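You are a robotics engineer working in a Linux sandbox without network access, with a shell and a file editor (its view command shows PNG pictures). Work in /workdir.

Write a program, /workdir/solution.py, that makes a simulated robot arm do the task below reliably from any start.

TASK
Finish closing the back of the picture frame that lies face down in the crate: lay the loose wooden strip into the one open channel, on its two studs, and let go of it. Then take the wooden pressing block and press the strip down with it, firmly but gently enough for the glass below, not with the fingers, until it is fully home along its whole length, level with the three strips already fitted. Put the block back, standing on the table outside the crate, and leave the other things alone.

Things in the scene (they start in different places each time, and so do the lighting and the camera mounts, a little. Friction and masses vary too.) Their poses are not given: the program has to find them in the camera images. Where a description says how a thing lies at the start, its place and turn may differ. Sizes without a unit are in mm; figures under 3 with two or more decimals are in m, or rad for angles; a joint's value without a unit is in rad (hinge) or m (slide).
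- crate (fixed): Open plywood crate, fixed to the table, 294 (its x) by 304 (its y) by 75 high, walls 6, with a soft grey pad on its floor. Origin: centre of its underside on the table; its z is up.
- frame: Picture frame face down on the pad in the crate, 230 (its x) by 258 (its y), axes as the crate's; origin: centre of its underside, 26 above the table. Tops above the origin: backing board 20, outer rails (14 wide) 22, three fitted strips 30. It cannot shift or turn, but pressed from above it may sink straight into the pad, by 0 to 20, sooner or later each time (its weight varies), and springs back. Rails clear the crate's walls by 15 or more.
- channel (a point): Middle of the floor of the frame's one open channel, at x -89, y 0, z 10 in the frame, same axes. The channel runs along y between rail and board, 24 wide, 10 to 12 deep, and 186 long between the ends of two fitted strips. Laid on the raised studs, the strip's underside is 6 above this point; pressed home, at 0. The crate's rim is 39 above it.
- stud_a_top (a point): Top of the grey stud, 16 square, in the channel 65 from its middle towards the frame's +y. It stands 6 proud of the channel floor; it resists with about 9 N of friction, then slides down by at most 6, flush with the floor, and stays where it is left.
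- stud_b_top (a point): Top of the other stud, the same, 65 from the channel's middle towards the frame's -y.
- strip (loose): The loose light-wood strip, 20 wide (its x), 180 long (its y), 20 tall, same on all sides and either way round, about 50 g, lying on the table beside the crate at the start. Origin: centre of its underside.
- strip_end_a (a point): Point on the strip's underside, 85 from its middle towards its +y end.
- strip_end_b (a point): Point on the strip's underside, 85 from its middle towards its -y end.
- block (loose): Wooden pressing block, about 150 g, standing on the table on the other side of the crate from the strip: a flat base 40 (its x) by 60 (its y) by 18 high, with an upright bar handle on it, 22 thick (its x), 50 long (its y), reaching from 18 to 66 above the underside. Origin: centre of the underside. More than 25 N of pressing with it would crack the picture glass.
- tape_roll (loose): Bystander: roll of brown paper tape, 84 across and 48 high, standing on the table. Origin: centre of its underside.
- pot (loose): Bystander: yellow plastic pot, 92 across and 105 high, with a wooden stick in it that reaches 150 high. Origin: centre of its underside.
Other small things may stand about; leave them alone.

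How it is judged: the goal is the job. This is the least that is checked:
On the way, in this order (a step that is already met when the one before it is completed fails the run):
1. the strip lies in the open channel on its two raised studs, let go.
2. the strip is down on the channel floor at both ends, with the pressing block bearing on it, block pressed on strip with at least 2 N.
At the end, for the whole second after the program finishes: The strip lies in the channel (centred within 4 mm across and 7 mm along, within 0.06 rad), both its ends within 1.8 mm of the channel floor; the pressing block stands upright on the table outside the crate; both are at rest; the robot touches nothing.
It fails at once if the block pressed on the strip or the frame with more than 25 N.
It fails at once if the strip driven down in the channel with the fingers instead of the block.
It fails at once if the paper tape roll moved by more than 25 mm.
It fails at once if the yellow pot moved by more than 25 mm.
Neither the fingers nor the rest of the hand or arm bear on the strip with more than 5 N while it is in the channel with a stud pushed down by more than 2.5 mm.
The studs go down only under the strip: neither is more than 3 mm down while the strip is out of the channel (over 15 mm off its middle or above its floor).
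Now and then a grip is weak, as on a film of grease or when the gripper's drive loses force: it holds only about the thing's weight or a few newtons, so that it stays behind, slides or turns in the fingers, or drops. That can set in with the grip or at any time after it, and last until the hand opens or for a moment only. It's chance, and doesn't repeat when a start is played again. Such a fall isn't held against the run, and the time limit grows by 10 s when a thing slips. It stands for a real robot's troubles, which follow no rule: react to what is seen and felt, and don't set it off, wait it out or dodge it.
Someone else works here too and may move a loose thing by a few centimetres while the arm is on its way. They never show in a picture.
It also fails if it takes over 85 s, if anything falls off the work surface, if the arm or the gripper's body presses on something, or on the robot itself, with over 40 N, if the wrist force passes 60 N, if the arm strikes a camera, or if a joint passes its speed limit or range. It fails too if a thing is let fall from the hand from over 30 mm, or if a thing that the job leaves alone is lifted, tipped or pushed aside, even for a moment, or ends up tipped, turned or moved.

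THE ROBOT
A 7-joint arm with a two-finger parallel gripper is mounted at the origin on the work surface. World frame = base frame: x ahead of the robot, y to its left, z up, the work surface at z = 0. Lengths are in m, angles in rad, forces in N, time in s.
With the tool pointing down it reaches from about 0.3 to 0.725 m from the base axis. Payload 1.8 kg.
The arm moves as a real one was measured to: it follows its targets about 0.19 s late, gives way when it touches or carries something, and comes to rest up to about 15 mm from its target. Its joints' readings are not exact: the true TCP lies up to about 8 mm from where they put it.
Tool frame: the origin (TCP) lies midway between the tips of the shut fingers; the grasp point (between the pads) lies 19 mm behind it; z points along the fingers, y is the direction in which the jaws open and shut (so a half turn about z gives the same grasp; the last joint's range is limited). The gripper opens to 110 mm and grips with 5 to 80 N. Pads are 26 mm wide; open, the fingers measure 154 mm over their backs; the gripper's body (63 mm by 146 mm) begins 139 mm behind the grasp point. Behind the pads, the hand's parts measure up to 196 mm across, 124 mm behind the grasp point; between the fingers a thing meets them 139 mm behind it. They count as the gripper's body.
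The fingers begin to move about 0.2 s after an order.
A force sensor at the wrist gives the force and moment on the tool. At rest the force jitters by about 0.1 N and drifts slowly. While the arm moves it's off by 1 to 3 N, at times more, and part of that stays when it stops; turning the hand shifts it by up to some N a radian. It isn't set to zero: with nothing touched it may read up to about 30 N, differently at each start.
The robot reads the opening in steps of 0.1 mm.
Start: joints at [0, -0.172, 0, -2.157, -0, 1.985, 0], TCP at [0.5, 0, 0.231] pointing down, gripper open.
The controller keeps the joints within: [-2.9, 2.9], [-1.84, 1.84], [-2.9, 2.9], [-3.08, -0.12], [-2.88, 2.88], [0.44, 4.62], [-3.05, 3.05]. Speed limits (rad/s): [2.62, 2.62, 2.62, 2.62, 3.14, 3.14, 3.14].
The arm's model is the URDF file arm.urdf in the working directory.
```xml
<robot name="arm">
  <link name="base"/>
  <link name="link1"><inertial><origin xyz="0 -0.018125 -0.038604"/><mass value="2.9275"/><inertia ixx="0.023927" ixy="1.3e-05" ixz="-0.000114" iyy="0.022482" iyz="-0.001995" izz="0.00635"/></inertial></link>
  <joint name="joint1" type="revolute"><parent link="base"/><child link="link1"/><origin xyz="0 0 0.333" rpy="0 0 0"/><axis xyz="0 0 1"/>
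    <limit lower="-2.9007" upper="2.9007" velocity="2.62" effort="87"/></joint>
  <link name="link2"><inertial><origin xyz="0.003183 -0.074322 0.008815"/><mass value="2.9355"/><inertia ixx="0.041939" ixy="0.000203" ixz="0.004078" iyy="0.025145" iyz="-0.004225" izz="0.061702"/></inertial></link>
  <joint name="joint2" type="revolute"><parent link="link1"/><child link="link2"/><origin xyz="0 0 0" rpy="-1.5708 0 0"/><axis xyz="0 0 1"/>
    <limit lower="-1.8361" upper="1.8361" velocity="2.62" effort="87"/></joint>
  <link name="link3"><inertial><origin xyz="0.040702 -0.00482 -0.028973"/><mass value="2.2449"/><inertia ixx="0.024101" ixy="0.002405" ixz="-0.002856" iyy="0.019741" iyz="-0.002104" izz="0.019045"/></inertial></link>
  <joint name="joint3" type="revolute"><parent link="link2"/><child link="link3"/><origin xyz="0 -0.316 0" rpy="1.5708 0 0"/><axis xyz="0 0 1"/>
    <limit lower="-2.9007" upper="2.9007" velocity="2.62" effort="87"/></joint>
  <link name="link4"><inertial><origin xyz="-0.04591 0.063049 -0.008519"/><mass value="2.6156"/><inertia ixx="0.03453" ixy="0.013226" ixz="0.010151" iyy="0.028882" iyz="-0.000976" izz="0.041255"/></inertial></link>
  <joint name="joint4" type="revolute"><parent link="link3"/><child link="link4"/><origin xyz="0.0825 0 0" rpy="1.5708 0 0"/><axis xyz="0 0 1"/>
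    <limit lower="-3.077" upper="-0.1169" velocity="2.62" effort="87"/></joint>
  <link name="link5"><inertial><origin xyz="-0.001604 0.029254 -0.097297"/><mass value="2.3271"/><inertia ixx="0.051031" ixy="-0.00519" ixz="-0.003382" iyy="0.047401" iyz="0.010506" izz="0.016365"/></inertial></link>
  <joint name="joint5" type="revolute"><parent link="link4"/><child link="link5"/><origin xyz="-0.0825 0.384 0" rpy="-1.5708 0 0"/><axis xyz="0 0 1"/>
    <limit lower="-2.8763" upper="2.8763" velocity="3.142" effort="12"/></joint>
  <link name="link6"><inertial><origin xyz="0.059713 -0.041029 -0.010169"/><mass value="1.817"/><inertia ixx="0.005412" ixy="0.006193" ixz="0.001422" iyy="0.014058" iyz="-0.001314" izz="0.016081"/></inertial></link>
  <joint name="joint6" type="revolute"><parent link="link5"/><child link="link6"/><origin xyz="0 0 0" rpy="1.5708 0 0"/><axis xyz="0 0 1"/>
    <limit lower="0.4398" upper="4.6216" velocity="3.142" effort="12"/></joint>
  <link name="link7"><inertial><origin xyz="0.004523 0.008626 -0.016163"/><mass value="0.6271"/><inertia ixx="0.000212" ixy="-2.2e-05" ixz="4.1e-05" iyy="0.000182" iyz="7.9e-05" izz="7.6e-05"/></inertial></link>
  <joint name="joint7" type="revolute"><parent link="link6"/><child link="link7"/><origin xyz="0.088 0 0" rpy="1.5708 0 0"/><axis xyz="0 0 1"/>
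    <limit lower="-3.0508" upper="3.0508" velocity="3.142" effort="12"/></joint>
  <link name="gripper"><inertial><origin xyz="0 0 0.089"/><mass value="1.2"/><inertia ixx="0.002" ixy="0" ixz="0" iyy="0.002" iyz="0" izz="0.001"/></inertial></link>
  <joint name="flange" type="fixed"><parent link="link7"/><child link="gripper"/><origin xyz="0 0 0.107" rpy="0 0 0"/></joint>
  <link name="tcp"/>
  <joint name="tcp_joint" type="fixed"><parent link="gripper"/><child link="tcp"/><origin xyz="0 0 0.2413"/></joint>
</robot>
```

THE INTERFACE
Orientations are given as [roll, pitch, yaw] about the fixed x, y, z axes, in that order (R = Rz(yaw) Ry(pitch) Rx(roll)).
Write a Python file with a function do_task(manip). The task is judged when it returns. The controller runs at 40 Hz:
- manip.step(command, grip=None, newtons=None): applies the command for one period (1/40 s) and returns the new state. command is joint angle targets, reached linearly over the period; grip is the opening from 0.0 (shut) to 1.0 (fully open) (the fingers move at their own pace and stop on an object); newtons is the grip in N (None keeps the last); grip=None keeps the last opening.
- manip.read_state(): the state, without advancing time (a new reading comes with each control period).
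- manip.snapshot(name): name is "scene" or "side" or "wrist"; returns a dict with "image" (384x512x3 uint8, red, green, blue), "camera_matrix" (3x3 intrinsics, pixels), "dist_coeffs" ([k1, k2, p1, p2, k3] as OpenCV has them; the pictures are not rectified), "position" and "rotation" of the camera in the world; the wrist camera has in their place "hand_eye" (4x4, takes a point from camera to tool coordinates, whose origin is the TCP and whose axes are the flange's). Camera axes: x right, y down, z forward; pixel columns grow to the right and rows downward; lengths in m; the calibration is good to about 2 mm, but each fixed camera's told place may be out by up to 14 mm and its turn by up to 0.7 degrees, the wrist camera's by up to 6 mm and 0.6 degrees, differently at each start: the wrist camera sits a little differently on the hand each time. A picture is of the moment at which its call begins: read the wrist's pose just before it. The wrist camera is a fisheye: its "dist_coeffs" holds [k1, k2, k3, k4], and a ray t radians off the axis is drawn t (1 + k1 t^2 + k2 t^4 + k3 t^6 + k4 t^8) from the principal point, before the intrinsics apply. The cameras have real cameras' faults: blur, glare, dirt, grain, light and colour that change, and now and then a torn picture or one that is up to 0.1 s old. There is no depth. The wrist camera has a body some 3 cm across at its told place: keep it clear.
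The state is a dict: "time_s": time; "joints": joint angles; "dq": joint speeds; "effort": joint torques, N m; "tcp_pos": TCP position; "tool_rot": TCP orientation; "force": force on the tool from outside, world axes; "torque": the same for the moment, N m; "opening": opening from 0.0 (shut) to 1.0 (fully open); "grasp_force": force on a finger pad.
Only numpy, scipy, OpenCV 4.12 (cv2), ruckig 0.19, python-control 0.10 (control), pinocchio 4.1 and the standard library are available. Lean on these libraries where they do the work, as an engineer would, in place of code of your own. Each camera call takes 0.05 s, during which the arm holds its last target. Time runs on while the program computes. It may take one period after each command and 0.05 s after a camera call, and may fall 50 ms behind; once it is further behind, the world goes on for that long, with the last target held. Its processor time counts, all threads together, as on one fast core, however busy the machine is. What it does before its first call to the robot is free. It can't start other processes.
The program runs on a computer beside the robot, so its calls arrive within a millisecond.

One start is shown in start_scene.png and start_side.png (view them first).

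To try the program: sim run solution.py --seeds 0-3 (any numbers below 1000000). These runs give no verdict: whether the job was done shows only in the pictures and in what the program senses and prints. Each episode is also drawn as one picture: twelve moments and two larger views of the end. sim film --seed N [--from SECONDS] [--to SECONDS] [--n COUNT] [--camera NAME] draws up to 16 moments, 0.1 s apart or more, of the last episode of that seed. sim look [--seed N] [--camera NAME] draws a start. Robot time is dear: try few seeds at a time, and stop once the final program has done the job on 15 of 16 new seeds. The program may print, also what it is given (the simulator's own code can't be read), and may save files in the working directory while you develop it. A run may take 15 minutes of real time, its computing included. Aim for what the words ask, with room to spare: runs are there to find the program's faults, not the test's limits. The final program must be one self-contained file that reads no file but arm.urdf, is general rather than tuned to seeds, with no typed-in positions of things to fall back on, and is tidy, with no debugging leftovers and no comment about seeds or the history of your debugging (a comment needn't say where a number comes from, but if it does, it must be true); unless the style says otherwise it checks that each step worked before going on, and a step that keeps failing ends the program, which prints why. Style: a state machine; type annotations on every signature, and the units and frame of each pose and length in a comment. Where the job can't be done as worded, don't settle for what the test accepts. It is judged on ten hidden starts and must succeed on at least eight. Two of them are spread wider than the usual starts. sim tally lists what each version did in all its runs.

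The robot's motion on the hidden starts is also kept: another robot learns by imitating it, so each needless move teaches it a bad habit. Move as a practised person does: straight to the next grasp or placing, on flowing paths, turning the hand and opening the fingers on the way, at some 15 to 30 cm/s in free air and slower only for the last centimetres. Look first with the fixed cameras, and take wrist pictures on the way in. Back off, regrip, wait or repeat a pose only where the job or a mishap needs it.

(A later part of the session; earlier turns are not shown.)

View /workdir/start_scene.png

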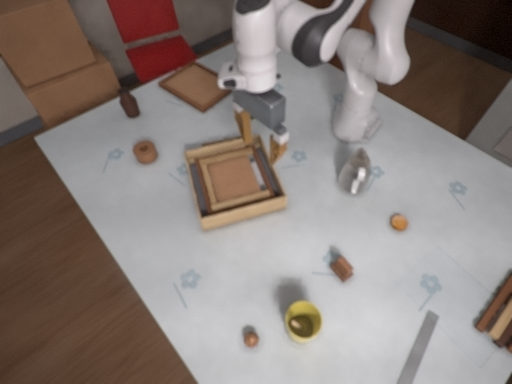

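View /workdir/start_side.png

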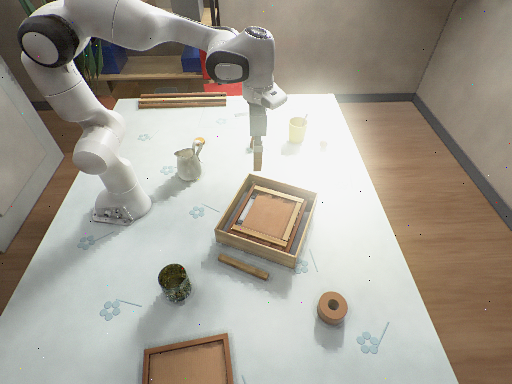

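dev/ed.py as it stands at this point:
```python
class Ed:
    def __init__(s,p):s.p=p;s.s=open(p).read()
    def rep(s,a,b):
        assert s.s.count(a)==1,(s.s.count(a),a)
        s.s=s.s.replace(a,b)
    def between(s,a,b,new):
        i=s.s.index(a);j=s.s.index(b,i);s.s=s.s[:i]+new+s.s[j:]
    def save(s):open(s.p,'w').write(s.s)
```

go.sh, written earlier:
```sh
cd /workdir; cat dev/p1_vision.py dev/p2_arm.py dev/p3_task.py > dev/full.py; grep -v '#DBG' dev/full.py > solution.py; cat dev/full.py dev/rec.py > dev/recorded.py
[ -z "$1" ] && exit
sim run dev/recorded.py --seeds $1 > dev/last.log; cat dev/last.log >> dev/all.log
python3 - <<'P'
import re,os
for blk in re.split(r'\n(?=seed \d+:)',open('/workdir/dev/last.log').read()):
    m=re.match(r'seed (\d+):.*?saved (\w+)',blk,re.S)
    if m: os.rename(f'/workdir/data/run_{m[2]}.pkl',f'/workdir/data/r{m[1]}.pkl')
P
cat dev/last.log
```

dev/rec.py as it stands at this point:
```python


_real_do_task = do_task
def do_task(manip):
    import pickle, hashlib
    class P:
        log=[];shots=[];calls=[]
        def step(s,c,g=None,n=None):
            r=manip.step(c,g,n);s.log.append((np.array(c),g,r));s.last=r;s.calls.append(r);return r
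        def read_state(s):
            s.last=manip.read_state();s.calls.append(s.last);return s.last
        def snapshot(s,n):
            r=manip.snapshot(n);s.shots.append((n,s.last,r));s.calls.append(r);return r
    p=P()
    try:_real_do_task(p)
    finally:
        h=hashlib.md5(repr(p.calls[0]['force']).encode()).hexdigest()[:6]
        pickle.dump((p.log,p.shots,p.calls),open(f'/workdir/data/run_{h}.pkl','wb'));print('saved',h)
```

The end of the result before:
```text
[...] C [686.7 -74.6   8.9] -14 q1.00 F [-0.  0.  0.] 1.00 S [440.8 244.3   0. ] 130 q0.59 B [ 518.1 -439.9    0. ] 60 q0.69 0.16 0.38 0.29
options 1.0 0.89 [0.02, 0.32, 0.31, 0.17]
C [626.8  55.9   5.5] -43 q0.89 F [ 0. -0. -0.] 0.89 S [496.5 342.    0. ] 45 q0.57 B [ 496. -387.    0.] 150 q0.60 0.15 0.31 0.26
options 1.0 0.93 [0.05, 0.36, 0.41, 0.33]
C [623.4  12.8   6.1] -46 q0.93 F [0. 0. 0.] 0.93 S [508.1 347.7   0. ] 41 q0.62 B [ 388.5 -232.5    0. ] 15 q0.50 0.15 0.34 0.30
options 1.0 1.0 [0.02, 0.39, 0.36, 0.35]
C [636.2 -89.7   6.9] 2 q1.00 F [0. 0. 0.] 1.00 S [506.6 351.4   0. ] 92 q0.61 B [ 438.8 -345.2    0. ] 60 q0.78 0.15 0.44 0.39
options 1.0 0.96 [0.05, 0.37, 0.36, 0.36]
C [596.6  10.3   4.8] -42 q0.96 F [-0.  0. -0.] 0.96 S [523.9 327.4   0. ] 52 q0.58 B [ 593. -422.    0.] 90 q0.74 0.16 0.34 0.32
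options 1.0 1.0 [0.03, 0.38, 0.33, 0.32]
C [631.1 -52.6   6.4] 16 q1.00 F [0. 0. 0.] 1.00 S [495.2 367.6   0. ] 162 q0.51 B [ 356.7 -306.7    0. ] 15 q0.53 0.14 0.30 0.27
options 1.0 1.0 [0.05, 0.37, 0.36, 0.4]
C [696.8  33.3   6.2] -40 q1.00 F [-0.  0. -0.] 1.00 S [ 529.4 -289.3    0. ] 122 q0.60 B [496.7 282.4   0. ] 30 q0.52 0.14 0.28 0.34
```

```bash
cd /workdir/dev; python3 - <<'E'
from ed import Ed
e=Ed('rec.py')
e.rep("    class P:\n",'''    jobs=[];init=Job.__init__
    def keep(s,m):jobs.append(s);init(s,m)
    Job.__init__=keep
    class P:
        t0=None
''')
e.rep("            r=manip.step",'''            J=jobs[0]
            if INJECT and J.held:
                A=J.arm;d=np.linalg.norm((A.tool-J.channel)[:2,3])
                if s.t0 is None and eval(INJECT):s.t0=A.time;print('INJECT',A.time)
                if s.t0 and A.time<s.t0+.25:g=(J.held.width+.002)/.11
            r=manip.step''')
e.save()
E
sed -i 's|cat dev/full.py dev/rec.py > dev/recorded.py|cat dev/full.py dev/rec.py > dev/recorded.py; echo "INJECT=\\"$2\\"" >> dev/recorded.py|' go.sh
f(){ bash go.sh "$1" "$2" | grep -vE ' frame (0\.[89]|1\.0)|saved|options|mount'; }
f 20 "J.held is J.strip and d<.19"; f 21 "J.held is J.strip and d<.05"; f 22 "J.held is J.block and d<.005"; f 23 "J.pressed and A.z>.093"
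```

```text
seed 20: ran (32.62 s, 1.09 s of it while the program computed)
  peaks (forces smoothed over 0.04 s; joint_speed as a share of its limit): {'wrist_N': 18.69, 'joint_speed': 0.54}; upsets: ['strip was moved 26 mm at 1.7 s']
  printed:
    2.12 strip 0.93 [485.3 383.8  -2.5] [  -7.   17. 1657.] z 136
    2.37 strip 0.98 [486.1 376.5  -2. ] [  -7.   16. 1661.] z 115
    2.62 strip 1.00 [486.  376.3   2.4] [  -9.   18. 1646.] z 98
    2.87 strip 1.00 [485.4 376.9   1.4] [  -8.   19. 1644.] z 69
    3.12 strip 1.00 [484.8 377.9   3.1] [  -8.   18. 1646.] z 44
    3.89 in hand 1.0 [-1.3  0.1  8.9] [-3141.    -1. -1569.] 17.7 30
    INJECT 5.8417
    6.4 s, LAY_STRIP: the strip slipped from the fingers
    crate search 0.21384872496128082 [533.6 -10.3  63.2] [   0.   -0. 2822.]
    table search None
    7.7 s, FIND_STRIP: the strip is not to be seen
    crate search 0.9895833333333334 [535.  -17.   63.3] [-192.   18. 2798.]
    8.40 strip 0.98 [535.  -17.   63.3] [-192.   18. 2799.] z 182
    8.65 strip 0.99 [534.6 -16.2  63.6] [-197.   18. 2796.] z 158
    8.90 strip 0.15 [546.6  19.8  63.6] [   0.   -0. 2800.] z 117
    9.15 strip 0.15 [534.6 -12.2  63.6] [   0.   -0. 2800.] z 104
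    9.40 strip 0.16 [534.6 -16.2  63.6] [   0.   -0. 2800.] z 98
    9.65 strip 0.16 [534.6 -16.2  63.6] [   0.   -0. 2800.] z 97
    9.90 strip 0.17 [534.6 -16.2  63.6] [   0.   -0. 2800.] z 97
    10.15 strip 0.16 [534.6 -16.2  63.6] [   0.   -0. 2800.] z 97
    10.2 s, PICK_STRIP: the wrist camera does not show the target
    crate search 0.94 [533.8 -12.7  63.8] [-202.   18. 2802.]
    10.84 strip 0.96 [533.8 -12.7  63.8] [-202.   18. 2802.] z 97
    11.09 strip 0.22 [533.8 -12.7  63.8] [   0.   -0. 2806.] z 92
    11.79 in hand 0.98 [ 0.  -0.3  8.4] [-3141.    -0. -1572.] 17.7 30
    14.44 seat [ 0.6 -0.1  6.8] [   -1.     2. -3141.]
    laid 1.0 [ 1.1 -1.   4.6] [    1.     8. -3139.]
    16.72 block 0.00 [ 450.8 -325.2    6.8] [  0.  -0. 487.] z 113
    16.97 block 1.00 [ 435.  -336.3    6.8] [ -19.   15. 1083.] z 112
    17.22 block 0.99 [ 434.5 -334.9    6.8] [ -19.   14. 1060.] z 110
    17.47 block 0.89 [ 433.7 -334.     6.8] [ -19.   14. 1060.] z 84
    18.49 in hand 0.89 [ 1.2 -0.3 25.1] [-3141.    -0. -1572.] 19.7 60
    The block went down 6.0 mm with the strip.
    slid -0.0015839561804344426 [6.04416946 6.02673049 8.44254913]
    Done: the strip is home and the block is back on the table.
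seed 20 drawn, picture: /workdir/pics/film_50_20.png
1 run
seed 21: ran (41.78 s, 2.16 s of it while the program computed)
  peaks (forces smoothed over 0.04 s; joint_speed as a share of its limit): {'wrist_N': 18.75, 'joint_speed': 0.59}
  printed:
    2.11 strip 0.72 [525.3 351.5  -1. ] [-22.   6. 906.] z 137
    2.36 strip 0.70 [537.2 331.2   1.9] [-21.   7. 915.] z 115
    2.61 strip 1.00 [523.2 341.9   2.8] [-21.   9. 912.] z 97
    2.86 strip 1.00 [521.9 343.3   1.3] [-21.  11. 912.] z 67
    3.11 strip 1.00 [521.8 343.7   2.3] [-21.  10. 915.] z 42
    3.88 in hand 1.0 [-0.7  0.3  8.5] [-3141.    -0. -1569.] 17.7 30
    INJECT 5.7333
    6.3 s, LAY_STRIP: the strip slipped from the fingers
    crate search 0.6371681415929203 [568.7 124.1  63.2] [-193.   27. 2446.]
    table search (0.2863001227378845, '[ 641.5 -404.     0. ] [   0.   -0. 1571.]')
    7.7 s, FIND_STRIP: the strip is not to be seen
    crate search 0.8947368421052632 [546.1  91.9  54.3] [ -92.   26. 2431.]
    8.37 strip 0.89 [546.1  92.   54.3] [ -92.   26. 2431.] z 149
    8.62 strip 0.92 [529.4  73.1  46.5] [  -5.   26. 2423.] z 130
    8.87 strip 0.66 [578.5 134.4  64.8] [-211.   26. 2439.] z 101
    9.12 strip 0.76 [568.7 123.3  63.2] [-193.   27. 2436.] z 87
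    9.37 strip 0.18 [568.7 123.3  63.2] [   0.   -0. 2261.] z 86
    9.62 strip 0.20 [540.7  99.3  63.2] [   0.   -0. 2351.] z 86
    9.87 strip 0.16 [524.7  75.3  63.2] [   0.   -0. 2441.] z 86
    10.12 strip 0.18 [524.7  71.3  63.2] [   0.   -0. 2441.] z 87
    10.37 strip 0.15 [532.7  79.3  63.2] [   0.   -0. 2441.] z 87
    10.62 strip 0.17 [532.7  79.3  63.2] [   0.   -0. 2441.] z 87
    10.6 s, PICK_STRIP: the wrist camera does not show the target
    crate search 0.16638121008872986 [524.7  75.3  62.8] [   0.   -0. 2381.]
    table search (0.28517505526542664, '[ 641.5 -404.     0. ] [   0.   -0. 1571.]')
    12.1 s, FIND_STRIP: the strip is not to be seen
    crate search 1.0 [529.5  73.4  46.5] [  -5.   26. 2425.]
    laid 1.0 [ 1.8 -2.7  6.2] [    1.     2. -3124.]
    laid 1.0 [ 1.8 -2.6  6.3] [    2.     1. -3124.]
    laid 1.0 [ 1.8 -2.7  6.5] [    2.     1. -3124.]
    13.03 strip 0.90 [546.   93.1  53.8] [ -95.   28. 2428.] z 152
    13.28 strip 0.89 [545.6  92.7  53.6] [ -94.   27. 2431.] z 141
    13.53 strip 0.95 [528.7  74.4  45.8] [  -7.   27. 2424.] z 101
    13.78 strip 0.23 [592.7 146.4  45.8] [   0.   -0. 2424.] z 83
    14.03 strip 0.62 [583.5 141.8  65.4] [-225.   28. 2440.] z 79
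    14.28 strip 0.61 [582.6 140.3  64.9] [-221.   27. 2442.] z 78
    14.53 strip 0.63 [580.1 137.6  64.6] [-217.   28. 2441.] z 78
    14.78 strip 0.66 [580.2 137.2  64.6] [-217.   28. 2437.] z 78
    16.4 s, PICK_STRIP: the fingers did not close on the strip
    crate search 0.13448011875152588 [540.2  69.2  62.2] [   0.   -0. 2653.]
    table search (0.27747055888175964, '[ 641.5 -404.     0. ] [   0.   -0. 1571.]')
    18.1 s, FIND_STRIP: the strip is not to be seen
    crate search 0.92 [546.3  93.9  53.8] [ -95.   28. 2431.]
    18.81 strip 0.92 [546.3  93.8  53.8] [ -95.   28. 2431.] z 152
    19.06 strip 1.00 [529.1  73.5  45.9] [  -7.   27. 2422.] z 127
    19.31 strip 0.23 [585.1 141.5  45.9] [   0.   -0. 2422.] z 76
    19.98 in hand 0.93 [0.9 0.2 9.3] [-3141.     1. -1588.] 17.9 30
    21.61 seat [ 0.1 -0.1  5.1] [   0.    0. 3141.]
    laid 0.9210526315789473 [-0.1  0.3  3.6] [  -0.    6. 3137.]
    24.18 block 0.00 [ 589. -406.    5.] [   0.   -0. 1291.] z 113
    24.43 block 0.81 [ 585.3 -411.     4.9] [ -24.   13. 1589.] z 112
    24.68 block 1.00 [ 584.9 -410.     5.1] [ -24.   11. 1547.] z 98
    24.93 block 1.00 [ 585.  -409.1    5.1] [ -23.   12. 1560.] z 77
    26.16 in hand 1.0 [ 0.2  0.2 25.5] [-3141.     0. -1570.] 19.7 60
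    The block went down 6.1 mm with the strip.
    slid -0.0005589053831231358 [6.23345694 6.14578684 7.51287296]
    Done: the strip is home and the block is back on the table.
seed 21 drawn, picture: /workdir/pics/film_51_21.png
1 run
seed 22: ran (28.62 s, 0.52 s of it while the program computed)
  peaks (forces smoothed over 0.04 s; joint_speed as a share of its limit): {'wrist_N': 20.41, 'joint_speed': 0.47}
  printed:
    2.09 strip 1.00 [500.  380.1   0.2] [  15.   25. 2844.] z 133
    2.34 strip 1.00 [501.5 381.    2.2] [  15.   28. 2841.] z 113
    2.59 strip 1.00 [501.4 383.6  -1.7] [  15.   28. 2848.] z 97
    2.84 strip 1.00 [500.4 381.2   0.9] [  15.   29. 2835.] z 69
    3.09 strip 1.00 [499.8 380.9  -1.1] [  15.   29. 2837.] z 43
    3.87 in hand 1.0 [ 0.1 -0.2  9.5] [-3142.    -1. -1572.] 17.7 30
    8.12 seat [0.6 0.1 7.3] [   1.    2. 3141.]
    laid 0.9824561403508771 [ 1.1 -0.1  4.6] [    3.     7. -3138.]
    9.92 block 0.00 [ 284.7 -346.7    6.5] [  0.  -0. 822.] z 111
    10.17 block 0.97 [ 373.  -328.5    6.6] [-14. -12. 417.] z 112
    10.99 block 0.80 [ 372.9 -328.3    6.4] [-14. -12. 422.] z 93
    11.24 block 0.82 [ 370.8 -329.6    6.4] [-13. -12. 388.] z 92
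    11.49 block 0.68 [ 369.7 -329.3    6.5] [-13. -13. 406.] z 93
    11.74 block 0.73 [ 369.  -329.     6.6] [-13. -13. 392.] z 92
    11.99 block 0.77 [ 371.1 -324.9    6.5] [-12. -14. 284.] z 92
    12.24 block 0.73 [ 369.5 -325.9    6.5] [-14. -13. 361.] z 93
    12.49 block 0.81 [ 370.9 -325.3    6.5] [-14. -12. 403.] z 87
    12.74 block 0.96 [ 370.5 -324.8    6.5] [-13. -13. 353.] z 85
    13.87 in hand 1.0 [-2.9 -0.2 25.6] [-3141.    -0. -1572.] 19.7 60
    INJECT 16.0167
    The block went down 6.4 mm with the strip.
    slid 0.007968686414783675 [7.08165912 6.39022906 7.30516333]
    Done: the strip is home and the block is back on the table.
seed 22 drawn, picture: /workdir/pics/film_52_22.png
1 run
seed 23: ran (30.92 s, 1.55 s of it while the program computed)
  peaks (forces smoothed over 0.04 s; joint_speed as a share of its limit): {'wrist_N': 19.56, 'joint_speed': 0.49}; upsets: ['strip was moved 27 mm at 1.5 s']
  printed:
    1.98 strip 0.00 [ 527.  -279.9    6.3] [   0.   -0. 2129.] z 139
    2.23 strip 1.00 [ 551.2 -266.4    1.2] [   2.   13. 2118.] z 113
    2.48 strip 1.00 [ 552.  -265.3   -1.2] [   1.   10. 2133.] z 89
    2.73 strip 1.00 [ 551.3 -264.2    3.2] [   2.   10. 2123.] z 60
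    2.98 strip 1.00 [ 552.1 -263.2    0.7] [   2.   13. 2122.] z 36
    3.76 in hand 1.0 [0.2 0.2 9.2] [-3141.    -0. -1568.] 17.0 31
    4.1 s, LAY_STRIP: the strip slipped from the fingers
    table search (0.6661766767501831, '[ 551.1 -264.7    0. ] [   0.   -0. 2121.]')
    5.21 strip 1.00 [ 551.4 -265.3    3.3] [   2.   13. 2114.] z 91
    5.46 strip 1.00 [ 551.6 -265.6   -0.6] [   2.   14. 2113.] z 74
    5.71 strip 1.00 [ 551.8 -263.5    2.8] [   2.   12. 2119.] z 44
    6.51 in hand 1.0 [1.6 0.  9. ] [-3141.    -1. -1570.] 16.6 30
    8.43 frame 0.65 [694.8  39.7  33.1] [  -6.  -16. -711.] z 121
    8.68 frame 0.71 [694.8  40.5  34.5] [  -7.  -23. -718.] z 121
    10.31 seat [ 0.  -0.1  4.9] [  -0.   -1. 3141.]
    laid 1.0 [ 1.3 -0.5  4.2] [    1.     5. -3138.]
    11.98 block 0.78 [499.6 286.    6.2] [-23.  -1. 726.] z 112
    12.23 block 0.93 [502.3 285.3   6.3] [-23.  -1. 731.] z 112
    12.48 block 0.97 [502.7 286.    6.3] [-23.  -2. 729.] z 110
    12.73 block 1.00 [502.5 286.7   6.3] [-22.  -1. 728.] z 84
    13.78 in hand 1.0 [ 2.1  0.3 24.5] [-3141.    -0.  1571.] 19.4 60
    The block went down 6.2 mm with the strip.
    slid 0.00737394096599662 [6.45646011 6.37285092 6.20290382]
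    INJECT 21.5083
    22.1 s, RETURN_BLOCK: the block slipped from the fingers
    crate search 0.1927385926246643 [646.8  88.2  62.8] [  0.  -0. 335.]
    table search None
    23.3 s, FIND_BLOCK: the block is not to be seen
    crate search 0.84 [658.3  76.8  51.5] [-23.  -7. 552.]
    24.28 block 0.60 [656.4  79.9  51.4] [-23.  -6. 559.] z 163
    24.53 block 0.49 [680.   64.9  52.1] [-24.  -1. 782.] z 131
    24.78 block 0.63 [663.8  92.9  51.3] [  -7.   24. 2100.] z 124
    25.03 block 0.64 [663.5  93.6  51.3] [  -7.   23. 2088.] z 124
    25.28 block 0.51 [659.1  97.5  51.2] [ -12.   21. 1862.] z 124
    25.53 block 0.63 [663.1  93.4  51.4] [  -7.   23. 2090.] z 124
    25.6 s, PICK_BLOCK: the wrist camera does not show the target
    crate search 0.5263157894736842 [716.8 170.7  61. ] [-24.   3. 935.]
    table search None
    26.8 s, FIND_BLOCK: the block is not to be seen
    crate search 0.5555555555555556 [661.3  94.2  51.3] [ -10.   22. 1945.]
    table search None
    28.0 s, FIND_BLOCK: the block is not to be seen
    crate search 0.48 [669.6  90.4  51.5] [   2.  -24. -820.]
    table search None
    28.9 s, FIND_BLOCK: the block is not to be seen
    crate search 0.5918367346938775 [664.5  80.9  51.5] [    9.   -23. -1124.]
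    table search None
    29.5 s, FIND_BLOCK: the block is not to be seen
    Giving up: FIND_BLOCK failed 5 times.
seed 23 drawn, picture: /workdir/pics/film_53_23.png
1 run
```

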